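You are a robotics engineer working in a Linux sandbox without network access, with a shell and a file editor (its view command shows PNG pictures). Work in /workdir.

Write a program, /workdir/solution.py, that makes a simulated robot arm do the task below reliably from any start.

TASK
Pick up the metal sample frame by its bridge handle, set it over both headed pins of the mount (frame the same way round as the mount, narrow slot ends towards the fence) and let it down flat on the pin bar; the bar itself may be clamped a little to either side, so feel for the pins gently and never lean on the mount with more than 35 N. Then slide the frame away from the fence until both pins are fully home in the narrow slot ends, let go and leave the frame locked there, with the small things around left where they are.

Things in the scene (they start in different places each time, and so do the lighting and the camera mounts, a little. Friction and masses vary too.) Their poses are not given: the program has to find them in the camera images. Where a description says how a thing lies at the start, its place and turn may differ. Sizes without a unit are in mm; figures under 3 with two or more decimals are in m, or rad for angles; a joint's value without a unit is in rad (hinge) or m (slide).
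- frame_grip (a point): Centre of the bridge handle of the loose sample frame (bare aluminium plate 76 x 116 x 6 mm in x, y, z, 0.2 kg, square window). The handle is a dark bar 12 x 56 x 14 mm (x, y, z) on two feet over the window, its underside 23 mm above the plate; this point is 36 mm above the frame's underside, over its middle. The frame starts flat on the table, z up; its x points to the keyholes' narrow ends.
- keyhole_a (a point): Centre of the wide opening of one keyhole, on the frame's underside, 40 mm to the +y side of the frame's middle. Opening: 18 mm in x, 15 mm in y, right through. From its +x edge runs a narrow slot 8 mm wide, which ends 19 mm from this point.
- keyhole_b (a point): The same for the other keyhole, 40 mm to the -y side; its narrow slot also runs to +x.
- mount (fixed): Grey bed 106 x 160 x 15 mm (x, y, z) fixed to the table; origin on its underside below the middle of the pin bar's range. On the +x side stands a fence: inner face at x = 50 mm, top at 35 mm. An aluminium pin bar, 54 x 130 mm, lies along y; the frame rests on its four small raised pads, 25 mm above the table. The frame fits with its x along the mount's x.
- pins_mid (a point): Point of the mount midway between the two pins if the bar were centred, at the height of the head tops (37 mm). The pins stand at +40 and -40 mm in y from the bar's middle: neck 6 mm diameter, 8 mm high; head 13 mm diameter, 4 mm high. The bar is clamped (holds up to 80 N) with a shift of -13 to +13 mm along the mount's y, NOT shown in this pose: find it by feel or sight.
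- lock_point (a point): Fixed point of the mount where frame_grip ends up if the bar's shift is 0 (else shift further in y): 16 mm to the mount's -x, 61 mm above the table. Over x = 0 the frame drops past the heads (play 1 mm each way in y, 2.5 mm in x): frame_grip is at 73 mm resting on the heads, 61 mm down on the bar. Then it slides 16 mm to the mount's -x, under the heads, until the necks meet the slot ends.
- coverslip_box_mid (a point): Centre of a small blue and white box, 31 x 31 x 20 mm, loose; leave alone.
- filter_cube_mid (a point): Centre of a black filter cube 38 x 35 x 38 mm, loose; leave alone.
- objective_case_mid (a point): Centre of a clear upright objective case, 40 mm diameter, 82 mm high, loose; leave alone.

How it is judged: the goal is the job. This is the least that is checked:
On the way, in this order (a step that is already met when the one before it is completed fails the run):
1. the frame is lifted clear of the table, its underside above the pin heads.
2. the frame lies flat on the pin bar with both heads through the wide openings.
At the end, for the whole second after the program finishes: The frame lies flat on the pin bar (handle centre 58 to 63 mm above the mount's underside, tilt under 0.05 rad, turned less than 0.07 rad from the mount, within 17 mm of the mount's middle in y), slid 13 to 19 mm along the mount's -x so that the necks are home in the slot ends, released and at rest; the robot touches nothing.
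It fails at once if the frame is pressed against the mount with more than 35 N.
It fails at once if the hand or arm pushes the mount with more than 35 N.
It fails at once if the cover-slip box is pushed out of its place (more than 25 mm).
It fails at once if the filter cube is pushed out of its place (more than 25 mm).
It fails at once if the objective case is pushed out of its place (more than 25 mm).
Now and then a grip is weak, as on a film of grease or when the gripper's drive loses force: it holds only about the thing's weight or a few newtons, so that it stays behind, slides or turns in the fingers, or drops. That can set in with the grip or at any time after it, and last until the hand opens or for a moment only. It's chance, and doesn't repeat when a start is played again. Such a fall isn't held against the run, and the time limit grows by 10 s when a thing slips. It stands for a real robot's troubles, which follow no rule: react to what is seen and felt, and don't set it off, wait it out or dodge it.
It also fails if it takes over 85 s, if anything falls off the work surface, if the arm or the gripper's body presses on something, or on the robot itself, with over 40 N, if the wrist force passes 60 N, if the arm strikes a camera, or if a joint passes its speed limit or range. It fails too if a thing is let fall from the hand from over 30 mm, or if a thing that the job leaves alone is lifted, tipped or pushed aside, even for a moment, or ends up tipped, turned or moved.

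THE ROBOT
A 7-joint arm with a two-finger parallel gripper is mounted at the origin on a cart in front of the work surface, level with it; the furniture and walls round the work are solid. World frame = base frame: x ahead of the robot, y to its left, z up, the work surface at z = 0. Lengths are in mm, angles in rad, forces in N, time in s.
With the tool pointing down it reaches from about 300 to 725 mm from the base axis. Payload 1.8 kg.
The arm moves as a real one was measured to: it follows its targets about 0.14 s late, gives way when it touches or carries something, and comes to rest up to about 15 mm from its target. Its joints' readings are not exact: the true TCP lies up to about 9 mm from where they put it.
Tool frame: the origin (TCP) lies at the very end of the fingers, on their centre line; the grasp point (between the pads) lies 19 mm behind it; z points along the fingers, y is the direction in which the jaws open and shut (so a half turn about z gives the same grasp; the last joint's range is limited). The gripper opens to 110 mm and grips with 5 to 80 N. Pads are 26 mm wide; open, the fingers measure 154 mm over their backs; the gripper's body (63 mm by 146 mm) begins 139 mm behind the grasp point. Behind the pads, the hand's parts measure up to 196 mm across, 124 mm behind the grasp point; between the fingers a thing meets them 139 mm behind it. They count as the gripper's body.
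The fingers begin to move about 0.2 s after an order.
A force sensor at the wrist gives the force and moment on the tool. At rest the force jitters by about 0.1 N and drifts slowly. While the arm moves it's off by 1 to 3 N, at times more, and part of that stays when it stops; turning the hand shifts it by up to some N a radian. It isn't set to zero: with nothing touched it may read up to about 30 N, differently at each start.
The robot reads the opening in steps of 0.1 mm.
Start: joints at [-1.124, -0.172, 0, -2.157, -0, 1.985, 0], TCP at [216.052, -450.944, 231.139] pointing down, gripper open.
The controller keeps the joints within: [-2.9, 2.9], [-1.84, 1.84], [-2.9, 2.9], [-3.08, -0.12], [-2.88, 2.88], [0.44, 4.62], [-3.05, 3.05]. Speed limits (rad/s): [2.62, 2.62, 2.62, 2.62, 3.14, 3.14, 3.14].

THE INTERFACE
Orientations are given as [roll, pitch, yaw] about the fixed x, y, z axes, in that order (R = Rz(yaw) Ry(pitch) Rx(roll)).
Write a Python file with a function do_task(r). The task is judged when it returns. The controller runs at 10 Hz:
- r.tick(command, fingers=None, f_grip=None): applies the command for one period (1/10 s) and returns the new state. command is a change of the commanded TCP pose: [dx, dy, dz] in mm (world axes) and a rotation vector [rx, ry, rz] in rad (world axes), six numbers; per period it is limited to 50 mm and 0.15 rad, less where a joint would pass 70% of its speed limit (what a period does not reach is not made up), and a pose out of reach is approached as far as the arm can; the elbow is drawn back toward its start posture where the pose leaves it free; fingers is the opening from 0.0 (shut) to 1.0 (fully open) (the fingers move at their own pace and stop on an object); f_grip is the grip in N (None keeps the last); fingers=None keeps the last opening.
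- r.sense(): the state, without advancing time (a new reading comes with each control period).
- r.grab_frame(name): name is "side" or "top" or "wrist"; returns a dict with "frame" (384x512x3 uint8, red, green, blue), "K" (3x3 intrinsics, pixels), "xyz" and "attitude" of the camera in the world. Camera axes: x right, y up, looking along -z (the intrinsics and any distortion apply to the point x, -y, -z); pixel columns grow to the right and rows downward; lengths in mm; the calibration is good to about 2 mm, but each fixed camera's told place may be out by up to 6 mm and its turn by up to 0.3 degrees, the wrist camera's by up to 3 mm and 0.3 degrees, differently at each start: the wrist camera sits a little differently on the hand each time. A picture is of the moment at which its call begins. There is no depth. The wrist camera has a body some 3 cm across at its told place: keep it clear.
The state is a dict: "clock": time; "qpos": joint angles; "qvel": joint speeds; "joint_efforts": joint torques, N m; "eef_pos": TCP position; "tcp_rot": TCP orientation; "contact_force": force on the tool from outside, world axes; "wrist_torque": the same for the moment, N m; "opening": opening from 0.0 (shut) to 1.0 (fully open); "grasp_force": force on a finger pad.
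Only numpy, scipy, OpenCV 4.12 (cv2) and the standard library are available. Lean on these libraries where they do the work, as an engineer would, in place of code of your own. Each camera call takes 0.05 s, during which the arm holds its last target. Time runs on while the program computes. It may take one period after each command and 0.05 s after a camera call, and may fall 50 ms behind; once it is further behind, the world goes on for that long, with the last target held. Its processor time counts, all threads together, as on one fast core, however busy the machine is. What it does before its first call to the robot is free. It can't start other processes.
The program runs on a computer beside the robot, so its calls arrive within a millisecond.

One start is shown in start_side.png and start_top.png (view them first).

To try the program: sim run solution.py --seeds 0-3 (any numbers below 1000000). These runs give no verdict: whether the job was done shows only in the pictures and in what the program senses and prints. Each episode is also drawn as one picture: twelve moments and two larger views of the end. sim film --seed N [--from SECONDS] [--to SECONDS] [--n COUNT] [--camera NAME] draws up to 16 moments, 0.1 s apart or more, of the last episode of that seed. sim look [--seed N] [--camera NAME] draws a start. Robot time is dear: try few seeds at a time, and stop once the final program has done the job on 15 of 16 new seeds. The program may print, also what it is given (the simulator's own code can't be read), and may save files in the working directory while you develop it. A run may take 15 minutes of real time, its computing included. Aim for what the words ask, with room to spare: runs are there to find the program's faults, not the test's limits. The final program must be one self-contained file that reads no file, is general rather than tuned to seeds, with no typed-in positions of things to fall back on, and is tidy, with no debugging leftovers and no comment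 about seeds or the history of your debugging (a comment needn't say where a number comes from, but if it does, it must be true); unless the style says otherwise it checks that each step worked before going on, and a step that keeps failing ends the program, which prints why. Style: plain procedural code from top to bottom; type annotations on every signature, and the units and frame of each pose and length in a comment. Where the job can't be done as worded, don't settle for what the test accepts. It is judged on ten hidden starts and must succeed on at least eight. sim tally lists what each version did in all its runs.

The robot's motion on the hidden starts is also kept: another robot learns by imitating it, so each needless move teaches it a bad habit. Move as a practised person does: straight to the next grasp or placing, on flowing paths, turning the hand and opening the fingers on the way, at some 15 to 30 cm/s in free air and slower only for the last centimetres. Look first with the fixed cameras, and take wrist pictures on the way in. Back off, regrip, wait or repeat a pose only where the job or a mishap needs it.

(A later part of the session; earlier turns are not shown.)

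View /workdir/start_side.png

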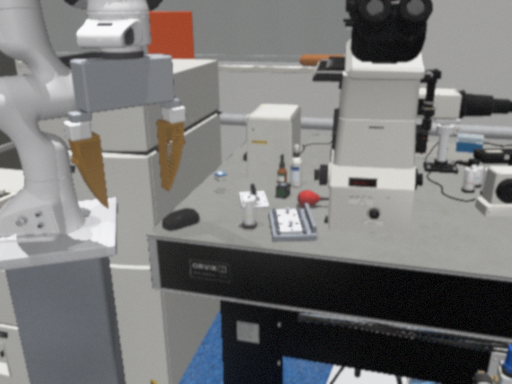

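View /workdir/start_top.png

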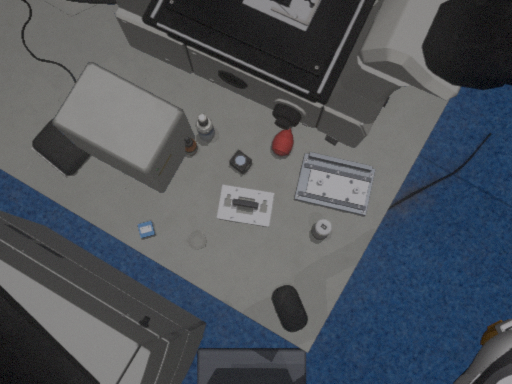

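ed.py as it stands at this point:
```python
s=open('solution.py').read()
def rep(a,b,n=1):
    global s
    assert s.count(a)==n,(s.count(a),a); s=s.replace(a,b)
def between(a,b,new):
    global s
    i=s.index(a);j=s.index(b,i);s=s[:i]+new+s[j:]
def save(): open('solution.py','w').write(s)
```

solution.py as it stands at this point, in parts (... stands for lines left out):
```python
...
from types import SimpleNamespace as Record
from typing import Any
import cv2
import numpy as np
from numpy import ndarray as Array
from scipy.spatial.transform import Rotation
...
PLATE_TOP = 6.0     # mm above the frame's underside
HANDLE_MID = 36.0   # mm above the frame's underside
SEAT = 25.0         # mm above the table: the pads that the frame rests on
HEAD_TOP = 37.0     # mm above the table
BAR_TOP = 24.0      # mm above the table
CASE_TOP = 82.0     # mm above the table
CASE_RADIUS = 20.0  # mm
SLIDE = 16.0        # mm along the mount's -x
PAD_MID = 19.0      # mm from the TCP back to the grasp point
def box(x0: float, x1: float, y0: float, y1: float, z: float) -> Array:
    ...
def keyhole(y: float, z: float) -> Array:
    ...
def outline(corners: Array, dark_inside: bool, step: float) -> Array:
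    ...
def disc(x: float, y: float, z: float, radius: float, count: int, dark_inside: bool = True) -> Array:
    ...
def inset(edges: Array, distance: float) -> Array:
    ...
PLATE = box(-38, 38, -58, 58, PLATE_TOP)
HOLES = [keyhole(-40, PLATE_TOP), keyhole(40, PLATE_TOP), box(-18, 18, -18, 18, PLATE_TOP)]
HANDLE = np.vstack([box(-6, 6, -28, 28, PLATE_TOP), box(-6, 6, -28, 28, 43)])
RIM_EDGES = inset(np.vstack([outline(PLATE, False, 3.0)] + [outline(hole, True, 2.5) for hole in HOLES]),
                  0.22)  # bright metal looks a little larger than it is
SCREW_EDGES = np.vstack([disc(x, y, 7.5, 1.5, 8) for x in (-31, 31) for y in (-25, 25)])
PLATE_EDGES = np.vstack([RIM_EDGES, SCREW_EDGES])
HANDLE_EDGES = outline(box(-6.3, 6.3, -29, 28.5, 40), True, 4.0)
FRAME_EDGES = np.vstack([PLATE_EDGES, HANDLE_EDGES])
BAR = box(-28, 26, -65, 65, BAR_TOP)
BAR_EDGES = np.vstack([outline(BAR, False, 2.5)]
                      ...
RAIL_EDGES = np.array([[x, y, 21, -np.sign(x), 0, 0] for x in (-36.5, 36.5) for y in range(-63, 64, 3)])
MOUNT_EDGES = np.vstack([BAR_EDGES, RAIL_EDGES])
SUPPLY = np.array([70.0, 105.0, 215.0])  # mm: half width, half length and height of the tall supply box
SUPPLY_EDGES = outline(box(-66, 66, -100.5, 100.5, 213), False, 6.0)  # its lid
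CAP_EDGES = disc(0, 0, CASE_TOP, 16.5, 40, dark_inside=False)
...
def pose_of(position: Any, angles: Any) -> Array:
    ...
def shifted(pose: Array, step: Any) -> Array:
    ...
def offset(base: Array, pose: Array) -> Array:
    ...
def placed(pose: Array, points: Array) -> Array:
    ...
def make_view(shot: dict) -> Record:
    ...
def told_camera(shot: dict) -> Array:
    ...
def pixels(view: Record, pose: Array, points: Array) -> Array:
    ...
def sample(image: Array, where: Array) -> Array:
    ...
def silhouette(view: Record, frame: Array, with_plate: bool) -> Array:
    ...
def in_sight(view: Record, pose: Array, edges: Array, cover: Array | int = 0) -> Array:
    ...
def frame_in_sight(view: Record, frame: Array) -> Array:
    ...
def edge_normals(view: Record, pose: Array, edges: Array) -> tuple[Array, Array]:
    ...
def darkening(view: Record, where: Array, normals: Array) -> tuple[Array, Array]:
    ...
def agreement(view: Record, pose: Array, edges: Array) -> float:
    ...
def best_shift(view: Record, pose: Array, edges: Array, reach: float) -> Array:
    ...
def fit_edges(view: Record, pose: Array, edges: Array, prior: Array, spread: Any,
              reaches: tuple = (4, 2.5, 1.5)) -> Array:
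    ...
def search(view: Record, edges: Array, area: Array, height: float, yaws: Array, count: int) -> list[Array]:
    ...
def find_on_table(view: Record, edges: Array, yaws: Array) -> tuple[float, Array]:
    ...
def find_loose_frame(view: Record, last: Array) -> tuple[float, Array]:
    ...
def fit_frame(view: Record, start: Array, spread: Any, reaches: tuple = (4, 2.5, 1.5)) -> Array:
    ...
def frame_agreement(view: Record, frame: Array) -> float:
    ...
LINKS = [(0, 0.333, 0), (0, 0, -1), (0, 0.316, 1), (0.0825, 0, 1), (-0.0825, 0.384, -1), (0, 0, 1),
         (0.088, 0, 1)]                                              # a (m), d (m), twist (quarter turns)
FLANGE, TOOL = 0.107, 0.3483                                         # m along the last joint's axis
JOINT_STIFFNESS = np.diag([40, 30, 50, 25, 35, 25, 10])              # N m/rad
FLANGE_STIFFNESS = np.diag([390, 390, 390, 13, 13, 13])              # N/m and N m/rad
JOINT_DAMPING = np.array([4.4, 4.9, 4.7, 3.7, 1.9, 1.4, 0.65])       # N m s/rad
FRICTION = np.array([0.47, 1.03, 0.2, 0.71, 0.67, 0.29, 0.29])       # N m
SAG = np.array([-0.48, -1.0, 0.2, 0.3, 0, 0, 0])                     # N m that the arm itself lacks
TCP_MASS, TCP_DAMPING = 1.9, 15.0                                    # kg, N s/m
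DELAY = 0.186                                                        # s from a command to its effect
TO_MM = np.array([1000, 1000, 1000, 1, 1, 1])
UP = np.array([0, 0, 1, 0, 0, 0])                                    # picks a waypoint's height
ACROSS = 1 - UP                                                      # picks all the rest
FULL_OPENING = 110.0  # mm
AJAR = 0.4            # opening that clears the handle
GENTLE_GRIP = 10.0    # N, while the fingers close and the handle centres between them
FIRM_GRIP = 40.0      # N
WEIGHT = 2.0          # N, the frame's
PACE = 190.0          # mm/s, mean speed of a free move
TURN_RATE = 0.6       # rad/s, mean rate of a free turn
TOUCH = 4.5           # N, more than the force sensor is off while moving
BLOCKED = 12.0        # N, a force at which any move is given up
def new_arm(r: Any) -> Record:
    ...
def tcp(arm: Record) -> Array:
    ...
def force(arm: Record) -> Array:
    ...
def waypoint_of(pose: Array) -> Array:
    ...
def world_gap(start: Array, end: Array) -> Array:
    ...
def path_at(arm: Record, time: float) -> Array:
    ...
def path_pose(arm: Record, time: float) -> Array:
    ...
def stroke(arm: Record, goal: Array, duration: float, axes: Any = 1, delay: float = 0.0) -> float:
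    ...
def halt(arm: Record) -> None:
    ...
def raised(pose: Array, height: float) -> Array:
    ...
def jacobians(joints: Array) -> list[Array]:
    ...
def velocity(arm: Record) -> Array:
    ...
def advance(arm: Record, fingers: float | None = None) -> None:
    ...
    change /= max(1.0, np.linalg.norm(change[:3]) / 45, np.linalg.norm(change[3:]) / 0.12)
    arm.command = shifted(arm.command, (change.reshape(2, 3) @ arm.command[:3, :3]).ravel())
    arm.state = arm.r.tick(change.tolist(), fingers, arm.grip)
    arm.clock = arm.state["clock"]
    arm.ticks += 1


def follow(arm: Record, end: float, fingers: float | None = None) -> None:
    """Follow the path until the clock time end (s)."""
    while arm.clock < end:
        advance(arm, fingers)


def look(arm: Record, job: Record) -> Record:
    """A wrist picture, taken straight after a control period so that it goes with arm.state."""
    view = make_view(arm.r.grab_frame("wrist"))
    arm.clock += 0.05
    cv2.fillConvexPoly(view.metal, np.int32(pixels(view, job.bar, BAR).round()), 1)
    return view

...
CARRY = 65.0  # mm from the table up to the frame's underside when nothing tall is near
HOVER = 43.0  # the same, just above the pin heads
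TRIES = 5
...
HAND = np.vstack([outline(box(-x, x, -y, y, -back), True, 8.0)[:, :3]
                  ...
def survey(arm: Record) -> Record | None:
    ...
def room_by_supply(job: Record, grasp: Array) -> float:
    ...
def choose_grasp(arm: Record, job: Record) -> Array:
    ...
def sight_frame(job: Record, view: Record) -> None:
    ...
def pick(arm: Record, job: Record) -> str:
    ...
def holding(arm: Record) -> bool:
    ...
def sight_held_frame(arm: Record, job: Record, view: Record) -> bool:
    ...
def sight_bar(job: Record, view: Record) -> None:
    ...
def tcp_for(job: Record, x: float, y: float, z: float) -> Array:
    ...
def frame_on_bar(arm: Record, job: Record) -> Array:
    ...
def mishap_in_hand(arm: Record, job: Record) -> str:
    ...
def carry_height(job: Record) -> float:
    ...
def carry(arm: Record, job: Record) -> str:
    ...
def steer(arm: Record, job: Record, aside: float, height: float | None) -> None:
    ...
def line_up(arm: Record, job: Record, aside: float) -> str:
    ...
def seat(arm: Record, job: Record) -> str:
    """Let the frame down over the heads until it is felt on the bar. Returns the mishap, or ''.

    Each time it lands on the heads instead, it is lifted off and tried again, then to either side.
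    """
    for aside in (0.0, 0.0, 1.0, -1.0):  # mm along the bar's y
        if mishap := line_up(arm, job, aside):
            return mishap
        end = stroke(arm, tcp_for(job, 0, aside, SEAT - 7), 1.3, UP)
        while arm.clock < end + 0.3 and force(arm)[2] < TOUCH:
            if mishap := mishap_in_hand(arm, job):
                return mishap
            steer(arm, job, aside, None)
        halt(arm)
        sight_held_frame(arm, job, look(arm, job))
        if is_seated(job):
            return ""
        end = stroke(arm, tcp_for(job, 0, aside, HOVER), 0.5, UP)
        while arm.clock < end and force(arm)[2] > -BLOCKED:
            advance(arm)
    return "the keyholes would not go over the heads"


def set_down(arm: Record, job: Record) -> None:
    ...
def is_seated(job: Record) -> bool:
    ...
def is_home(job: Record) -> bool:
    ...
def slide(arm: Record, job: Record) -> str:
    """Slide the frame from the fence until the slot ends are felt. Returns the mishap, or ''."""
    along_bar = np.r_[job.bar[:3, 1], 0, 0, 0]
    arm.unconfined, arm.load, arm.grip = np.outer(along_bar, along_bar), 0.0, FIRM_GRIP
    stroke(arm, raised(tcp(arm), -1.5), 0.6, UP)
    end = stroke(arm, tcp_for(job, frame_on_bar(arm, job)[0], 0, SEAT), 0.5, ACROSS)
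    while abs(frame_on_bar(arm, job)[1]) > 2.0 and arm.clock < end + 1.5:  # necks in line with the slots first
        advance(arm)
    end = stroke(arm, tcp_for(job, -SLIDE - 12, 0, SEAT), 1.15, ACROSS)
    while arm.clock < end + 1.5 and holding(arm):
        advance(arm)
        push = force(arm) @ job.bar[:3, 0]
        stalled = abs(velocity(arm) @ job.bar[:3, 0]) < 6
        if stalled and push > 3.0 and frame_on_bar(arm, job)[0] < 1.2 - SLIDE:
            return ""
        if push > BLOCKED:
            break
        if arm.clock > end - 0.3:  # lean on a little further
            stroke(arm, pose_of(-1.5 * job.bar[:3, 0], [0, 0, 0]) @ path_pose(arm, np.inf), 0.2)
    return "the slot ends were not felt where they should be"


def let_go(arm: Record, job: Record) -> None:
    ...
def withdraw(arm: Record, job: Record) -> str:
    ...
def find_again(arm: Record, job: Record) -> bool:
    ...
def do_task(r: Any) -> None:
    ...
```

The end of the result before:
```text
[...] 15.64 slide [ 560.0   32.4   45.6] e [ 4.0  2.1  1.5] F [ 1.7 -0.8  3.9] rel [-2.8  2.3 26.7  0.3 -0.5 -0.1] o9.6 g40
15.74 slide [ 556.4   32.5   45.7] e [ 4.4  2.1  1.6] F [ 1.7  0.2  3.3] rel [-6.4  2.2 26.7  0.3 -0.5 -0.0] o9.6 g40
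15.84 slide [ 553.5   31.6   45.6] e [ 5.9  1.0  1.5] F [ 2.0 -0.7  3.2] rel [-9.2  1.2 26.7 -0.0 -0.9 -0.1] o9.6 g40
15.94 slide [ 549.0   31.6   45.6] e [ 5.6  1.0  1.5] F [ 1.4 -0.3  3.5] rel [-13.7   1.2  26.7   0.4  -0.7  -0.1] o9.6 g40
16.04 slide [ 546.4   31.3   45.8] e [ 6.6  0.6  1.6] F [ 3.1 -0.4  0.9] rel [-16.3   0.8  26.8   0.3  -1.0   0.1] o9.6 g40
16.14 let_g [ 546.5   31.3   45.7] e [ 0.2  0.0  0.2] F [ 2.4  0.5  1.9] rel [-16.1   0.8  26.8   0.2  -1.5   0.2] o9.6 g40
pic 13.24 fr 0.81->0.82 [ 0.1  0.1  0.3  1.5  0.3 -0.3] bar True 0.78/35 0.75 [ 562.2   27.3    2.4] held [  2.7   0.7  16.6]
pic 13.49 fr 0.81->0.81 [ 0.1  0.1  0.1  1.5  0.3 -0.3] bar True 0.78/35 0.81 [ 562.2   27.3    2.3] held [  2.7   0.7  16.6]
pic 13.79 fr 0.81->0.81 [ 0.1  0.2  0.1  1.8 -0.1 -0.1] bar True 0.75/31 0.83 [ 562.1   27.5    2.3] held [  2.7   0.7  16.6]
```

```bash
cd /workdir; python3 - <<'E'
from ed import *
between("def follow(","\n\ndef look",'''def follow(arm: Record, end: float, fingers: float | None = None) -> None:
    """Follow the path until the clock time end (s), or stop short if the hand is blocked."""
    while arm.clock < end:
        advance(arm, fingers)
        if np.linalg.norm(force(arm)) > BLOCKED:
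            halt(arm)
            return
''')
rep('''        end = stroke(arm, tcp_for(job, 0, aside, HOVER), 0.5, UP)
        while arm.clock < end and force(arm)[2] > -BLOCKED:
            advance(arm)
''','''        follow(arm, stroke(arm, tcp_for(job, 0, aside, HOVER), 0.5, UP))
''')
rep("[1]) > 2.0 and","[1]) > 3.0 and")
save()
E
for s in $(seq 100 159); do sim look --seed $s --camera top >/dev/null; done
cat > t8.py <<'E'
import pickle,glob
from solution import *
from multiprocessing import Pool
sh=pickle.load(open('d/s3.pk','rb'))['top'];Y=np.arange(-np.pi/2,np.pi/2,.1)
def f(i):
    v=make_view({**sh,'frame':cv2.imread(f'pics/look_{i}.png')[:,:,::-1].copy()});o=[i]
    for E in(FRAME_EDGES,MOUNT_EDGES):
        sc,T=find_on_table(v,E,Y);F=shifted(T,[0,0,0,0,0,np.pi]);F=fit_edges(v,F,E,F,[10,10,.01,1e-4,1e-4,.2],(2.5,1.5));o+=[sc,sc-agreement(v,F,E),np.arctan2(T[1,0],T[0,0]),T[0,3],T[1,3]]
    sc,T=find_on_table(v,CAP_EDGES,Y[:1]);o+=[sc,*T[:2,3]];sc,T=find_on_table(v,SUPPLY_EDGES,Y);return o+[sc,*T[:2,3]]
R=np.array(Pool(4).map(f,range(1,len(glob.glob('pics/look_*'))+1)));np.set_printoptions(precision=2,suppress=True,linewidth=200)
print(len(R));print(R.min(0));print(R.max(0))
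for c in(1,2,6,7,11,14):print(c,R[np.argsort(R[:,c])[:2]])
E
OMP_NUM_THREADS=1 python3 t8.py
```

```bash
cd /workdir; cat solution.py
```

```text
112
[   1.      0.63    0.04   -0.56  421.81 -248.04    0.61    0.01   -0.27  408.86 -199.94    0.79  454.3  -312.26    0.54  649.23  233.74]
[112.     0.73   0.07   0.45 588.38 188.44   0.8    0.18   0.25 562.27 139.93   0.89 653.89 -98.36   0.83 701.56 278.99]
1 [[  12.      0.63    0.06    0.    515.29  -91.91    0.7     0.09   -0.11  498.6    70.16    0.84  613.2  -246.28    0.82  683.69  258.84]
 [  73.      0.64    0.06   -0.04  529.73  -69.58    0.74    0.1    -0.13  465.88  134.06    0.81  647.84 -222.37    0.79  680.69  273.56]]
2 [[  99.      0.7     0.04    0.12  496.53   61.53    0.64    0.01   -0.2   485.75 -122.05    0.88  621.92 -218.56    0.79  667.76  254.63]
 [ 104.      0.67    0.05    0.1   424.71   51.43    0.65    0.12    0.22  503.46 -148.98    0.83  615.3  -244.69    0.54  692.41  247.43]]
6 [[  26.      0.72    0.05    0.08  456.53  134.5     0.61    0.03   -0.15  469.14  -60.34    0.86  585.63 -221.11    0.82  661.08  262.13]
 [  25.      0.68    0.06   -0.03  543.45   26.28    0.63    0.05    0.05  513.88 -199.94    0.88  607.32 -312.26    0.81  671.84  246.99]]
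7 [[  99.      0.7     0.04    0.12  496.53   61.53    0.64    0.01   -0.2   485.75 -122.05    0.88  621.92 -218.56    0.79  667.76  254.63]
 [  26.      0.72    0.05    0.08  456.53  134.5     0.61    0.03   -0.15  469.14  -60.34    0.86  585.63 -221.11    0.82  661.08  262.13]]
11 [[  13.      0.66    0.06    0.08  460.33  -87.23    0.75    0.12   -0.02  434.17   87.22    0.79  612.2  -259.58    0.8   671.53  263.69]
 [  45.      0.65    0.06    0.07  548.89  -34.34    0.71    0.12   -0.25  408.86   45.65    0.79  583.69 -281.8     0.8   654.82  238.92]]
14 [[ 104.      0.67    0.05    0.1   424.71   51.43    0.65    0.12    0.22  503.46 -148.98    0.83  615.3  -244.69    0.54  692.41  247.43]
 [  64.      0.68    0.06    0.05  443.57   56.3     0.67    0.12   -0.14  496.04 -176.39    0.83  631.35 -254.23    0.6   660.79  247.73]]
```

```text
"""Pick up the sample frame, set it over the mount's two pins and slide it home.

The top camera finds the parts, the wrist camera refines them on the way in and watches the
frame in the fingers, and the wrist force tells when the frame is down and when it is home.

Units are mm, rad, s and N. A *pose* is a 4x4 matrix, in the world unless said otherwise.
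A *waypoint* is the TCP as [x, y, z, roll, pitch, yaw] in the world. The frame's origin is the
middle of its underside. The bar's origin is on the table below the middle of the two pins,
with the mount's axes.
"""
from types import SimpleNamespace as Record
from typing import Any

import cv2
import numpy as np
from numpy import ndarray as Array
from scipy.spatial.transform import Rotation

cv2.setNumThreads(1)

# ---------------------------------------------------------------- the parts

PLATE_TOP = 6.0     # mm above the frame's underside
HANDLE_MID = 36.0   # mm above the frame's underside
SEAT = 25.0         # mm above the table: the pads that the frame rests on
HEAD_TOP = 37.0     # mm above the table
BAR_TOP = 24.0      # mm above the table
CASE_TOP = 82.0     # mm above the table
CASE_RADIUS = 20.0  # mm
SLIDE = 16.0        # mm along the mount's -x
PAD_MID = 19.0      # mm from the TCP back to the grasp point


def box(x0: float, x1: float, y0: float, y1: float, z: float) -> Array:
    """Corners of a level rectangle, anticlockwise from above (mm, the part's frame)."""
    return np.array([[x0, y0, z], [x1, y0, z], [x1, y1, z], [x0, y1, z]], float)


def keyhole(y: float, z: float) -> Array:
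    """Corners of the keyhole at y, anticlockwise from above (mm, the frame's frame)."""
    half = [(-9, -7.5), (9, -7.5), (9, -4), (19, -4)]
    corners = half + [(u, -v) for u, v in reversed(half)]
    return np.array([(u, y + v, z) for u, v in corners], float)


def outline(corners: Array, dark_inside: bool, step: float) -> Array:
    """Edge samples of a polygon: rows of [point, unit vector to the darker side] (mm, the part's frame)."""
    rows = []
    for a, b in zip(corners, np.roll(corners, -1, axis=0)):
        length = np.linalg.norm(b - a)
        inward = np.cross([0, 0, 1], b - a) / length
        count = max(1, round(length / step))
        for share in (np.arange(count) + 0.5) / count:
            rows.append(np.r_[a + share * (b - a), inward if dark_inside else -inward])
    return np.array(rows)


def disc(x: float, y: float, z: float, radius: float, count: int, dark_inside: bool = True) -> Array:
    """Edge samples of a level circle, as in outline (mm, the part's frame)."""
    angle = np.arange(count) * 2 * np.pi / count
    outward = np.c_[np.cos(angle), np.sin(angle), np.zeros(count)]
    return np.c_[[x, y, z] + radius * outward, -outward if dark_inside else outward]


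def inset(edges: Array, distance: float) -> Array:
    """The edge samples moved by distance (mm) to their darker side."""
    return np.c_[edges[:, :3] + distance * edges[:, 3:], edges[:, 3:]]


PLATE = box(-38, 38, -58, 58, PLATE_TOP)
HOLES = [keyhole(-40, PLATE_TOP), keyhole(40, PLATE_TOP), box(-18, 18, -18, 18, PLATE_TOP)]
HANDLE = np.vstack([box(-6, 6, -28, 28, PLATE_TOP), box(-6, 6, -28, 28, 43)])
RIM_EDGES = inset(np.vstack([outline(PLATE, False, 3.0)] + [outline(hole, True, 2.5) for hole in HOLES]),
                  0.22)  # bright metal looks a little larger than it is
SCREW_EDGES = np.vstack([disc(x, y, 7.5, 1.5, 8) for x in (-31, 31) for y in (-25, 25)])
PLATE_EDGES = np.vstack([RIM_EDGES, SCREW_EDGES])
HANDLE_EDGES = outline(box(-6.3, 6.3, -29, 28.5, 40), True, 4.0)
FRAME_EDGES = np.vstack([PLATE_EDGES, HANDLE_EDGES])
BAR = box(-28, 26, -65, 65, BAR_TOP)
BAR_EDGES = np.vstack([outline(BAR, False, 2.5)]
                      + [disc(x, y, SEAT, 3.8, 10) for x in (-23, 17) for y in (-26, 26)]
                      + [disc(0, y, HEAD_TOP, 2.5, 14) for y in (-40, 40)]
                      + [disc(0, y, HEAD_TOP, 6.5, 16) for y in (-40, 40)]
                      + [disc(0, y, 25.5, 1.4, 6) for y in (-58, 58)])
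RAIL_EDGES = np.array([[x, y, 21, -np.sign(x), 0, 0] for x in (-36.5, 36.5) for y in range(-63, 64, 3)])
MOUNT_EDGES = np.vstack([BAR_EDGES, RAIL_EDGES])
SUPPLY = np.array([70.0, 105.0, 215.0])  # mm: half width, half length and height of the tall supply box
SUPPLY_EDGES = outline(box(-66, 66, -100.5, 100.5, 213), False, 6.0)  # its lid
CAP_EDGES = disc(0, 0, CASE_TOP, 16.5, 40, dark_inside=False)

# ---------------------------------------------------------------- poses


def pose_of(position: Any, angles: Any) -> Array:
    """Pose from a position (mm) and [roll, pitch, yaw] (rad)."""
    pose = np.eye(4)
    pose[:3, :3] = Rotation.from_euler("xyz", angles).as_matrix()
    pose[:3, 3] = position
    return pose


def shifted(pose: Array, step: Any) -> Array:
    """The pose moved by [dx, dy, dz] (mm) and turned by a rotation vector (rad), in its own axes."""
    change = np.eye(4)
    change[:3, :3] = Rotation.from_rotvec(step[3:]).as_matrix()
    change[:3, 3] = step[:3]
    return pose @ change


def offset(base: Array, pose: Array) -> Array:
    """The step (mm and rad, in base's axes) that shifts base to pose."""
    relative = np.linalg.inv(base) @ pose
    return np.r_[relative[:3, 3], Rotation.from_matrix(relative[:3, :3]).as_rotvec()]


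def placed(pose: Array, points: Array) -> Array:
    """Points (mm) taken from a pose's own frame to its parent's."""
    return points @ pose[:3, :3].T + pose[:3, 3]


# ---------------------------------------------------------------- seeing


def make_view(shot: dict) -> Record:
    """A picture made ready for edge fitting, with the camera's pose and a mask of the fingers."""
    colour = shot["frame"].astype(np.float32)
    grey = cv2.cvtColor(colour, cv2.COLOR_RGB2GRAY) ** 2 / 255  # roughly linear in light
    level = cv2.GaussianBlur(grey, (0, 0), 1.5) + 4
    slope = np.dstack([cv2.Sobel(grey, cv2.CV_32F, 1, 0), cv2.Sobel(grey, cv2.CV_32F, 0, 1)]) / 8
    red, green, blue = cv2.split(colour)
    orange = (red > 1.7 * blue + 5) & (green > 1.2 * blue + 2) & (green > 0.5 * red)
    fingers = cv2.morphologyEx(orange.astype(np.uint8), cv2.MORPH_OPEN, np.ones((2, 2), np.uint8))
    return Record(slope=slope, level=level, K=np.array(shot["K"], float), camera=told_camera(shot),
                  hidden=cv2.dilate(fingers, np.ones((7, 7), np.uint8)), metal=np.zeros_like(fingers))


def told_camera(shot: dict) -> Array:
    """The camera's pose as the robot tells it, turned to x right, y down, z ahead."""
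    return pose_of(shot["xyz"], shot["attitude"]) @ np.diag([1.0, -1.0, -1.0, 1.0])


def pixels(view: Record, pose: Array, points: Array) -> Array:
    """Where points of a part at pose (mm, the part's frame) lie in the picture."""
    rays = placed(np.linalg.inv(view.camera) @ pose, points) @ view.K.T
    return rays[:, :2] / rays[:, 2:]


def sample(image: Array, where: Array) -> Array:
    """The image's values at a 2-D grid of pixel positions; 0 outside the picture."""
    return cv2.remap(image, where.astype(np.float32), None, cv2.INTER_LINEAR)


def silhouette(view: Record, frame: Array, with_plate: bool) -> Array:
    """Mask of what the handle hides, and the plate too if asked, with the frame at that pose."""
    mask = np.zeros(view.hidden.shape, np.uint8)
    if with_plate:
        for depth in (0, PLATE_TOP):
            faces = [pixels(view, frame, face - [0, 0, depth]) for face in [PLATE] + HOLES]
            mask |= cv2.fillPoly(np.zeros_like(mask), [np.int32(face.round()) for face in faces], 1)
    cv2.fillConvexPoly(mask, cv2.convexHull(np.int32(pixels(view, frame, HANDLE).round())), 1)
    return cv2.dilate(mask, np.ones((5, 5), np.uint8))


def in_sight(view: Record, pose: Array, edges: Array, cover: Array | int = 0) -> Array:
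    """The edge samples that lie in the picture, behind neither the fingers nor the cover mask."""
    clear = np.float32((view.hidden | cover) == 0)
    return edges[sample(clear, pixels(view, pose, edges[:, :3])[None])[0] > 0.9]


def frame_in_sight(view: Record, frame: Array) -> Array:
    """The frame's edge samples that show with the frame at that pose; its rims do not against the bar."""
    handle = silhouette(view, frame, False)
    return np.vstack([in_sight(view, frame, RIM_EDGES, handle | view.metal),
                      in_sight(view, frame, SCREW_EDGES, handle), in_sight(view, frame, HANDLE_EDGES)])


def edge_normals(view: Record, pose: Array, edges: Array) -> tuple[Array, Array]:
    """Pixel position of each edge sample and the unit pixel direction to its darker side."""
    spots = pixels(view, pose, edges[:, :3])
    normals = pixels(view, pose, edges[:, :3] + edges[:, 3:]) - spots
    return spots, normals / np.linalg.norm(normals, axis=1, keepdims=True)


def darkening(view: Record, where: Array, normals: Array) -> tuple[Array, Array]:
    """How fast the picture darkens along each normal: in grey levels, and as a 0..1 edge strength."""
    slope = sample(view.slope, where)
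    along = -np.einsum("nki,ni->nk", slope, normals)
    size = np.linalg.norm(slope, axis=2) + 1e-6
    facing = np.clip(along / size, 0, 1) ** 4
    return along, facing * size / (size + 0.05 * sample(view.level, where) + 0.05)


def agreement(view: Record, pose: Array, edges: Array) -> float:
    """Mean edge strength (0..1) under the samples of a part at pose."""
    if len(edges) < 10:
        return 0.0
    spots, normals = edge_normals(view, pose, edges)
    return float(darkening(view, spots[:, None], normals)[1].mean())


def best_shift(view: Record, pose: Array, edges: Array, reach: float) -> Array:
    """The pose moved in its own x and y, by up to reach (mm), to where its edges agree best."""
    if len(edges) < 20:
        return pose
    steps = np.arange(-reach, reach + 0.1, 1.0)
    grid = np.stack(np.meshgrid(steps, steps), -1).reshape(-1, 2)
    spots, normals = edge_normals(view, pose, edges[::1 + len(edges) * len(grid) // 150_000])
    middle = edges[:, :3].mean(0, keepdims=True)
    axes = pixels(view, pose, middle + np.eye(3)[:2]) - pixels(view, pose, middle)
    score = darkening(view, spots[:, None] + grid @ axes, normals)[1].mean(0)
    return shifted(pose, np.r_[grid[score.argmax()], 0, 0, 0, 0])


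def fit_edges(view: Record, pose: Array, edges: Array, prior: Array, spread: Any,
              reaches: tuple = (4, 2.5, 1.5)) -> Array:
    """The pose that lays the edge samples on the picture's edges, sought within reaches (pixels).

    It is drawn to the prior pose, whose spread is given in mm and rad along the part's axes.
    """
    if len(edges) < 20:
        return pose
    stiffness = np.diag(1 / np.square(spread))
    rows = np.arange(len(edges))
    for reach in reaches:
        spots, normals = edge_normals(view, pose, edges)
        steps = np.arange(-reach - 1, reach + 1.1, 1.0)
        along, strength = darkening(view, spots[:, None] + steps[:, None] * normals[:, None], normals)
        peaks = (along[:, 1:-1] >= along[:, :-2]) & (along[:, 1:-1] > along[:, 2:])
        merit = peaks * strength[:, 1:-1] * np.exp(-0.5 * (steps[1:-1] / reach) ** 2)
        best = merit.argmax(1) + 1
        before, peak, after = along[rows, best - 1], along[rows, best], along[rows, best + 1]
        gaps = steps[best] + np.clip(0.5 * (after - before) / np.maximum(2 * peak - before - after, 1e-3), -1, 1)
        trust = (merit.max(1) > 0.15) * strength[rows, best] ** 2
        jacobian = np.column_stack([np.sum((pixels(view, shifted(pose, nudge), edges[:, :3]) - spots) * normals, 1)
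                                    for nudge in np.eye(6) * 1e-4]) / 1e-4
        pull = offset(pose, prior)
        step = np.zeros(6)
        for scale in (reach, reach / 2, reach / 3, reach / 4):
            weights = trust / (1 + ((gaps - jacobian @ step) / scale) ** 2) ** 2
            step = np.linalg.solve(jacobian.T * weights @ jacobian + stiffness,
                                   jacobian.T * weights @ gaps + stiffness @ pull)
        pose = shifted(pose, step)
    return pose


def search(view: Record, edges: Array, area: Array, height: float, yaws: Array, count: int) -> list[Array]:
    """Likeliest level poses of a flat pattern of edges, its origin at height (mm above the table).

    area is [[x, y], [x, y]]: the low and the high corner of the ground searched (mm, world).
    """
    half = 25  # cells from a template's middle to its rim
    cell = max(3.0, np.linalg.norm(edges[:, :2], axis=1).max() / (half - 1))  # mm per cell of the plan view
    corner = area[0] - half * cell
    xs, ys = (np.arange(low, high + half * cell, cell) for low, high in zip(corner, area[1]))
    ground = np.stack(np.meshgrid(xs, ys, [height + np.median(edges[:, 2])]), -1).reshape(-1, 3)
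    where = pixels(view, np.eye(4), ground).reshape(len(ys), len(xs), 2)
    plan = np.log(sample(view.level, where) + 1)
    slope = np.dstack([cv2.Sobel(plan, cv2.CV_32F, 1, 0), cv2.Sobel(plan, cv2.CV_32F, 0, 1)]) / 8
    slope /= np.linalg.norm(slope, axis=2, keepdims=True) + 0.05
    found = []
    for yaw in yaws:
        turn = pose_of([0, 0, 0], [0, 0, yaw])
        cells = np.int32((placed(turn, edges[:, :3])[:, :2] / cell + half).round())
        template = np.zeros((2 * half + 1, 2 * half + 1, 2), np.float32)
        np.add.at(template, (cells[:, 1], cells[:, 0]), -placed(turn, edges[:, 3:])[:, :2])
        _, score, _, spot = cv2.minMaxLoc(cv2.matchTemplate(slope, template, cv2.TM_CCORR))
        found.append((score, pose_of([*(area[0] + cell * np.array(spot)), height], [0, 0, yaw])))
    return [pose for _, pose in sorted(found, key=lambda item: -item[0])[:count]]


def find_on_table(view: Record, edges: Array, yaws: Array) -> tuple[float, Array]:
    """Agreement and pose of a part standing on the table within the arm's reach, either way round."""
    area = np.array([[300.0, -350.0], [725.0, 350.0]])  # mm, world
    fits = []
    for guess in search(view, edges, area, 0.0, yaws, 3):
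        for turn in (0.0, np.pi):
            start = shifted(guess, [0, 0, 0, 0, 0, turn])
            pose = fit_edges(view, start, edges, start, [10, 10, 0.01, 1e-4, 1e-4, 0.2], (2.5, 1.5))
            fits.append((agreement(view, pose, edges), pose))
    return max(fits, key=lambda fit: fit[0])


def find_loose_frame(view: Record, last: Array) -> tuple[float, Array]:
    """Agreement and pose of the fallen frame, perhaps aslant, within 100 mm and 1 rad of its last pose."""
    area = last[:2, 3] + np.array([[-100.0], [100.0]])
    yaws = np.arctan2(last[1, 0], last[0, 0]) + np.linspace(-1, 1, 21)
    fits = []
    for height in (0.0, 18.0, HEAD_TOP):
        for guess in search(view, PLATE_EDGES, area, height, yaws, 2):
            for roll, pitch in ((0, 0), (0.3, 0), (-0.3, 0), (0, 0.35), (0, -0.35)):
                start = shifted(guess, [0, 0, 0, roll, pitch, 0])
                pose = fit_frame(view, start, [10, 10, 15, 0.2, 0.2, 0.1], (7, 5, 3, 2))
                fits.append((frame_agreement(view, pose), pose))
< truncated lines 294-494 >
...rame, CARRY / 2), raised(job.bar, SEAT)]
    hand = np.vstack([placed(np.linalg.inv(job.supply) @ frame @ grasp, HAND) for frame in frames])
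    return float(np.linalg.norm((np.abs(hand) - SUPPLY).clip(0), axis=1).min())


def choose_grasp(arm: Record, job: Record) -> Array:
    """The TCP pose, in the frame's frame, with which to grip the handle.

    It needs the least turning of the hand, and leans along the handle only to clear the supply box.
    """
    now = waypoint_of(tcp(arm))[5]
    upright = min((pose_of([0, 0, HANDLE_MID], [np.pi, 0, yaw]) for yaw in (-np.pi / 2, np.pi / 2)),
                  key=lambda grip: sum(abs(waypoint_of(part @ grip)[5] - now) for part in (job.frame, job.bar)))
    grasps = []
    for lean in sorted(np.linspace(-0.5, 0.5, 11), key=abs):
        grasps.append(shifted(shifted(upright, [0, 0, 0, 0, lean, 0]), [0, 0, PAD_MID, 0, 0, 0]))
        if room_by_supply(job, grasps[-1]) > 10:
            return grasps[-1]
    return max(grasps, key=lambda grasp: room_by_supply(job, grasp))


def sight_frame(job: Record, view: Record) -> None:
    """Refine the pose of the frame, lying free, from a wrist picture."""
    start = best_shift(view, job.frame, frame_in_sight(view, job.frame), 4 if job.frame_seen else 20)
    pose = fit_frame(view, start, [5, 5, 8, 0.01, 0.01, 0.05])
    if frame_agreement(view, pose) > 0.5:
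        if not job.frame_seen:  # the top camera is off by about as much at the mount
            job.bar = pose_of(pose[:3, 3] - job.frame[:3, 3], [0, 0, 0]) @ job.bar
        job.frame, job.frame_seen = pose, True


def pick(arm: Record, job: Record) -> str:
    """Reach for the handle, looking on the way in, and grip it. Returns the mishap, or ''."""
    grasp = choose_grasp(arm, job)
    left = world_gap(tcp(arm), job.frame @ grasp)[:3]
    height = float(np.clip(-left[2], 0, 130))
    above = shifted(job.frame @ grasp, [0, 0, -height, 0, 0, 0])
    gap = world_gap(tcp(arm), above)
    travel = max(np.linalg.norm(gap[:3]) / PACE, 0.4 + np.linalg.norm(gap[3:]) / TURN_RATE)
    stroke(arm, above, travel)
    end = stroke(arm, job.frame @ grasp, 0.6 + height / 110, delay=max(travel - 0.35 - height / 200, 0.0))
    arm.grip = GENTLE_GRIP
    while arm.clock < end - 0.25 or (arm.clock < end + 1.5 and np.linalg.norm(left) > 3):
        advance(arm, AJAR)
        left = world_gap(tcp(arm), job.frame @ grasp)[:3]
        if np.hypot(*offset(job.frame @ grasp, tcp(arm))[:2]) < 70 and left[2] < -15 and arm.ticks % 2:
            sight_frame(job, look(arm, job))
            stroke(arm, job.frame @ grasp, 0.8)
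        if np.linalg.norm(force(arm)) > BLOCKED:
            return "the hand met something on the way to the handle"
        if left[2] < -30:
            arm.force_zero += 0.3 * force(arm)
        elif not job.frame_seen:
            return "the wrist camera did not find the frame"
    for _ in range(10):
        advance(arm, 0.0)
        if arm.state["opening"] * FULL_OPENING < 14:
            break
    view = look(arm, job)
    start = best_shift(view, job.frame, frame_in_sight(view, job.frame), 5)
    job.frame = job.rest = fit_frame(view, start, [3, 3, 1, 0.005, 0.005, 0.03])
    job.held = np.linalg.inv(tcp(arm)) @ job.frame
    job.gripped = holding(arm)
    return "" if job.gripped else "the fingers did not close on the handle"


def holding(arm: Record) -> bool:
    """Whether the fingers stand as far apart as the handle is thick."""
    return 3.5 < arm.state["opening"] * FULL_OPENING < 17


def sight_held_frame(arm: Record, job: Record, view: Record) -> bool:
    """Check the frame's pose in the fingers and renew it if it has slipped; returns whether it has."""
    expected = tcp(arm) @ job.held
    score = frame_agreement(view, expected)
    starts = [expected]
    if score < 0.5:
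        starts += [job.frame] + [shifted(expected, [0, HANDLE_MID * roll, sink, roll, 0, 0])
                                 for roll, sink in ((0, -10), (0.15, -3), (-0.15, -3), (0.3, -6), (-0.3, -6))]
    fits = [fit_frame(view, start, [1.5, 4, 8, 0.1, 0.02, 0.01], (5, 3, 1.5)) for start in starts]
    best_score, best = max(((frame_agreement(view, pose), pose) for pose in fits), key=lambda fit: fit[0])
    near_side = PLATE[placed(job.held, PLATE)[:, 0] > 0]
    drift = np.linalg.norm(pixels(view, best, near_side) - pixels(view, expected, near_side), axis=1).max()
    slipped = best_score > max(score + 0.1, 0.5) and drift > 1.0
    job.frame = best if slipped else expected
    job.held = np.linalg.inv(tcp(arm)) @ job.frame
    return slipped


def sight_bar(job: Record, view: Record) -> None:
    """Refine the bar's pose from what a wrist picture shows of it past the frame."""
    cover = silhouette(view, job.frame, True)
    view = Record(**{**vars(view), "slope": view.slope * (cover == 0)[..., None]})
    start = best_shift(view, job.bar, in_sight(view, job.bar, MOUNT_EDGES), 2 if job.bar_seen else 10)
    edges = in_sight(view, start, MOUNT_EDGES, cover)
    pose = fit_edges(view, start, edges, start, [3, 3, 1.5, 0.002, 0.002, 0.01], (3, 2, 1.5))
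    lengthwise = np.abs(edges[:, 4]) > 0.7  # the edges that tell where the bar is clamped
    if min(agreement(view, pose, edges[lengthwise]), agreement(view, pose, edges[~lengthwise])) > 0.45:
        job.bar, job.bar_seen = pose, True


def tcp_for(job: Record, x: float, y: float, z: float) -> Array:
    """The TCP pose that holds the frame level with its origin at x, y, z (mm, the bar's frame)."""
    return shifted(job.bar, [x, y, z, 0, 0, 0]) @ np.linalg.inv(job.held)


def frame_on_bar(arm: Record, job: Record) -> Array:
    """The held frame's position (mm) and rotation vector (rad) in the bar's frame."""
    return offset(job.bar, tcp(arm) @ job.held)


def mishap_in_hand(arm: Record, job: Record) -> str:
    """What the fingers and the wrist say has gone wrong while the frame should hang free, or ''."""
    if not holding(arm):
        return "the frame fell from the fingers"
    if np.linalg.norm(force(arm)) > BLOCKED:
        return "the frame caught on something"
    underside = placed(np.linalg.inv(job.bar) @ tcp(arm) @ job.held, PLATE - [0, 0, PLATE_TOP])
    if underside[:, 2].min() > HEAD_TOP + 4 and np.linalg.norm(force(arm)) < TOUCH:
        arm.force_zero += 0.3 * force(arm)
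    return ""


def carry_height(job: Record) -> float:
    """Height for the frame's underside (mm above the table) that clears all on the way to the mount."""
    if job.case is None:
        return CASE_TOP + 25
    for share in np.linspace(0.1, 1.0, 19):
        passing = shifted(job.frame, share * offset(job.frame, job.bar))
        beyond_rim = np.abs(placed(np.linalg.inv(passing), job.case)[:2]) - PLATE[2, :2]
        if np.linalg.norm(beyond_rim.clip(0)) < CASE_RADIUS + 15:
            return CASE_TOP + 25
    return max(CARRY, offset(job.bar, job.frame)[2] + 45)


def carry(arm: Record, job: Record) -> str:
    """Lift the frame and swing it over the pins, watching it and the bar. Returns the mishap, or ''."""
    height = carry_height(job)
    gap = offset(job.bar, job.frame)
    lift_time, sink_time = 0.5 + (height - gap[2]) / 150, 0.6 + (height - HOVER) / 100
    travel = 0.55 + max(np.hypot(*gap[:2]) / 230, np.linalg.norm(gap[3:]) / TURN_RATE)
    wait = lift_time * (0.4 if height < CASE_TOP else 0.6)
    arm.load, arm.grip = WEIGHT, FIRM_GRIP
    stroke(arm, raised(tcp(arm), height - gap[2]), lift_time, UP)
    stroke(arm, tcp_for(job, 0, 0, HOVER), travel, ACROSS, wait)
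    end = stroke(arm, tcp_for(job, 0, 0, HOVER), sink_time, UP, wait + travel - 0.4)
    while arm.clock < end - 0.35:
        advance(arm)
        if mishap := mishap_in_hand(arm, job):
            return mishap
        if arm.ticks % 2:
            view = look(arm, job)
            if sight_held_frame(arm, job, view) and np.hypot(*offset(job.rest, job.frame)[:2]) < 15:
                return "the frame slipped as it was lifted"
            if np.hypot(*frame_on_bar(arm, job)[:2]) < 45:
                sight_bar(job, view)
            stroke(arm, tcp_for(job, 0, 0, HOVER), 0.6)
    return ""


def steer(arm: Record, job: Record, aside: float, height: float | None) -> None:
    """One control period over the pins, steering by sight to aside mm along the bar's y.

    The frame's underside is also steered to height (mm above the table), unless that is None.
    """
    advance(arm)
    if arm.ticks % 2:
        view = look(arm, job)
        sight_held_frame(arm, job, view)
        sight_bar(job, view)
        stroke(arm, tcp_for(job, 0, aside, height or SEAT), 0.6, 1 if height else ACROSS)


def line_up(arm: Record, job: Record, aside: float) -> str:
    """Bring the keyholes over the heads, aside mm along the bar's y. Returns the mishap, or ''."""
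    deadline = arm.clock + 3.0
    while arm.clock < deadline:
        if mishap := mishap_in_hand(arm, job):
            return mishap
        x, y, _, roll, pitch, yaw = frame_on_bar(arm, job) - [0, aside, 0, 0, 0, 0]
        y_soon = y + 0.1 * velocity(arm) @ job.bar[:3, 1]
        if job.bar_seen and np.all(np.abs([x, y, y_soon, roll, pitch, yaw]) < [2.0, 1.2, 1.2, 0.03, 0.03, 0.015]):
            return ""
        steer(arm, job, aside, HOVER)
    return "the keyholes would not line up with the pins" if job.bar_seen else "the wrist camera did not find the pins"


def seat(arm: Record, job: Record) -> str:
    """Let the frame down over the heads until it is felt on the bar. Returns the mishap, or ''.

    Each time it lands on the heads instead, it is lifted off and tried again, then to either side.
    """
    for aside in (0.0, 0.0, 1.0, -1.0):  # mm along the bar's y
        if mishap := line_up(arm, job, aside):
            return mishap
        end = stroke(arm, tcp_for(job, 0, aside, SEAT - 7), 1.3, UP)
        while arm.clock < end + 0.3 and force(arm)[2] < TOUCH:
            if mishap := mishap_in_hand(arm, job):
                return mishap
            steer(arm, job, aside, None)
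        halt(arm)
        sight_held_frame(arm, job, look(arm, job))
        if is_seated(job):
            return ""
        follow(arm, stroke(arm, tcp_for(job, 0, aside, HOVER), 0.5, UP))
    return "the keyholes would not go over the heads"


def set_down(arm: Record, job: Record) -> None:
    """Lower the frame where it is until something bears it."""
    halt(arm)
    drop = max(frame_on_bar(arm, job)[2], 0.0)
    end = stroke(arm, raised(tcp(arm), -drop), 0.3 + drop / 35, UP)
    while arm.clock < end and force(arm)[2] < TOUCH and holding(arm):
        advance(arm)


def is_seated(job: Record) -> bool:
    """Whether the frame, as last seen, lies flat on the bar with the pins through its keyholes."""
    x, y, z, roll, pitch, yaw = offset(job.bar, job.frame)
    return -SLIDE - 3 < x < 7 and abs(y) < 5 and abs(z - SEAT) < 5 and max(abs(roll), abs(pitch), abs(yaw)) < 0.06


def is_home(job: Record) -> bool:
    """Whether the frame, as last seen, is seated with the necks in the slot ends."""
    return is_seated(job) and offset(job.bar, job.frame)[0] < 1.2 - SLIDE


def slide(arm: Record, job: Record) -> str:
    """Slide the frame from the fence until the slot ends are felt. Returns the mishap, or ''."""
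    along_bar = np.r_[job.bar[:3, 1], 0, 0, 0]
    arm.unconfined, arm.load, arm.grip = np.outer(along_bar, along_bar), 0.0, FIRM_GRIP
    stroke(arm, raised(tcp(arm), -1.5), 0.6, UP)
    end = stroke(arm, tcp_for(job, frame_on_bar(arm, job)[0], 0, SEAT), 0.5, ACROSS)
    while abs(frame_on_bar(arm, job)[1]) > 3.0 and arm.clock < end + 1.5:  # necks in line with the slots first
        advance(arm)
    end = stroke(arm, tcp_for(job, -SLIDE - 12, 0, SEAT), 1.15, ACROSS)
    while arm.clock < end + 1.5 and holding(arm):
        advance(arm)
        push = force(arm) @ job.bar[:3, 0]
        stalled = abs(velocity(arm) @ job.bar[:3, 0]) < 6
        if stalled and push > 3.0 and frame_on_bar(arm, job)[0] < 1.2 - SLIDE:
            return ""
        if push > BLOCKED:
            break
        if arm.clock > end - 0.3:  # lean on a little further
            stroke(arm, pose_of(-1.5 * job.bar[:3, 0], [0, 0, 0]) @ path_pose(arm, np.inf), 0.2)
    return "the slot ends were not felt where they should be"


def let_go(arm: Record, job: Record) -> None:
    """Open the fingers where the hand is."""
    halt(arm)
    arm.load = 0.0
    job.frame = tcp(arm) @ job.held if job.gripped and holding(arm) else job.frame
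    job.gripped = False
    for _ in range(8):
        advance(arm, AJAR)
        if arm.state["opening"] > 0.6 * AJAR:
            break
    arm.unconfined = np.eye(6)


def withdraw(arm: Record, job: Record) -> str:
    """Rise clear of the handle and see that the frame stayed home. Returns the mishap, or ''."""
    follow(arm, stroke(arm, raised(tcp(arm), 60), 0.8, UP) - 0.1)
    view = look(arm, job)
    sight_frame(job, view)
    sight_bar(job, view)
    return "" if is_home(job) and frame_agreement(view, job.frame) > 0.3 else "the frame did not stay home"


def find_again(arm: Record, job: Record) -> bool:
    """Find the frame after a mishap: where it was last seen, or else from above. Returns whether it was."""
    view = look(arm, job)
    for start in (job.frame, job.rest):
        pose = fit_frame(view, start, [5, 5, 5, 0.03, 0.03, 0.05])
        if frame_agreement(view, pose) > 0.65:
            job.frame = pose
            return True
    for height in (130.0, 190.0):  # mm, the TCP above the table
        yaw = waypoint_of(tcp(arm))[5]
        above = pose_of([*job.frame[:2, 3], height], [np.pi, 0, yaw])
        travel = 0.5 + np.hypot(*world_gap(tcp(arm), above)[:2]) / PACE
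        stroke(arm, above, 0.9, UP)
        follow(arm, stroke(arm, above, travel, ACROSS, 0.5), 0.8)
        view = look(arm, job)
        score, pose = find_loose_frame(view, job.frame)
        if score > 0.5:
            job.frame, job.frame_seen = pose, True
            sight_bar(job, view)
        advance(arm)  # brings the clock up to date after the search
        if score > 0.5:
            return True
    return False


def do_task(r: Any) -> None:
    """Lock the frame on the mount, starting again from the grip after a mishap."""
    arm = new_arm(r)
    job = survey(arm) or survey(arm)
    if job is None:
        print("Stopped: the top camera does not show both the frame and the mount.")
        return
    for _ in range(TRIES):
        mishap = pick(arm, job)
        if not mishap and not is_seated(job):
            mishap = carry(arm, job) or seat(arm, job)
            if mishap:
                set_down(arm, job)
        mishap = mishap or slide(arm, job)
        let_go(arm, job)
        mishap = mishap or withdraw(arm, job)
        if not mishap:
            print("The frame is locked on the mount.")
            return
        print(f"Mishap: {mishap}.")
        if not find_again(arm, job):
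            print("Stopped: the frame is nowhere to be seen.")
            return
    print(f"Stopped after {TRIES} tries: {mishap}.")
```

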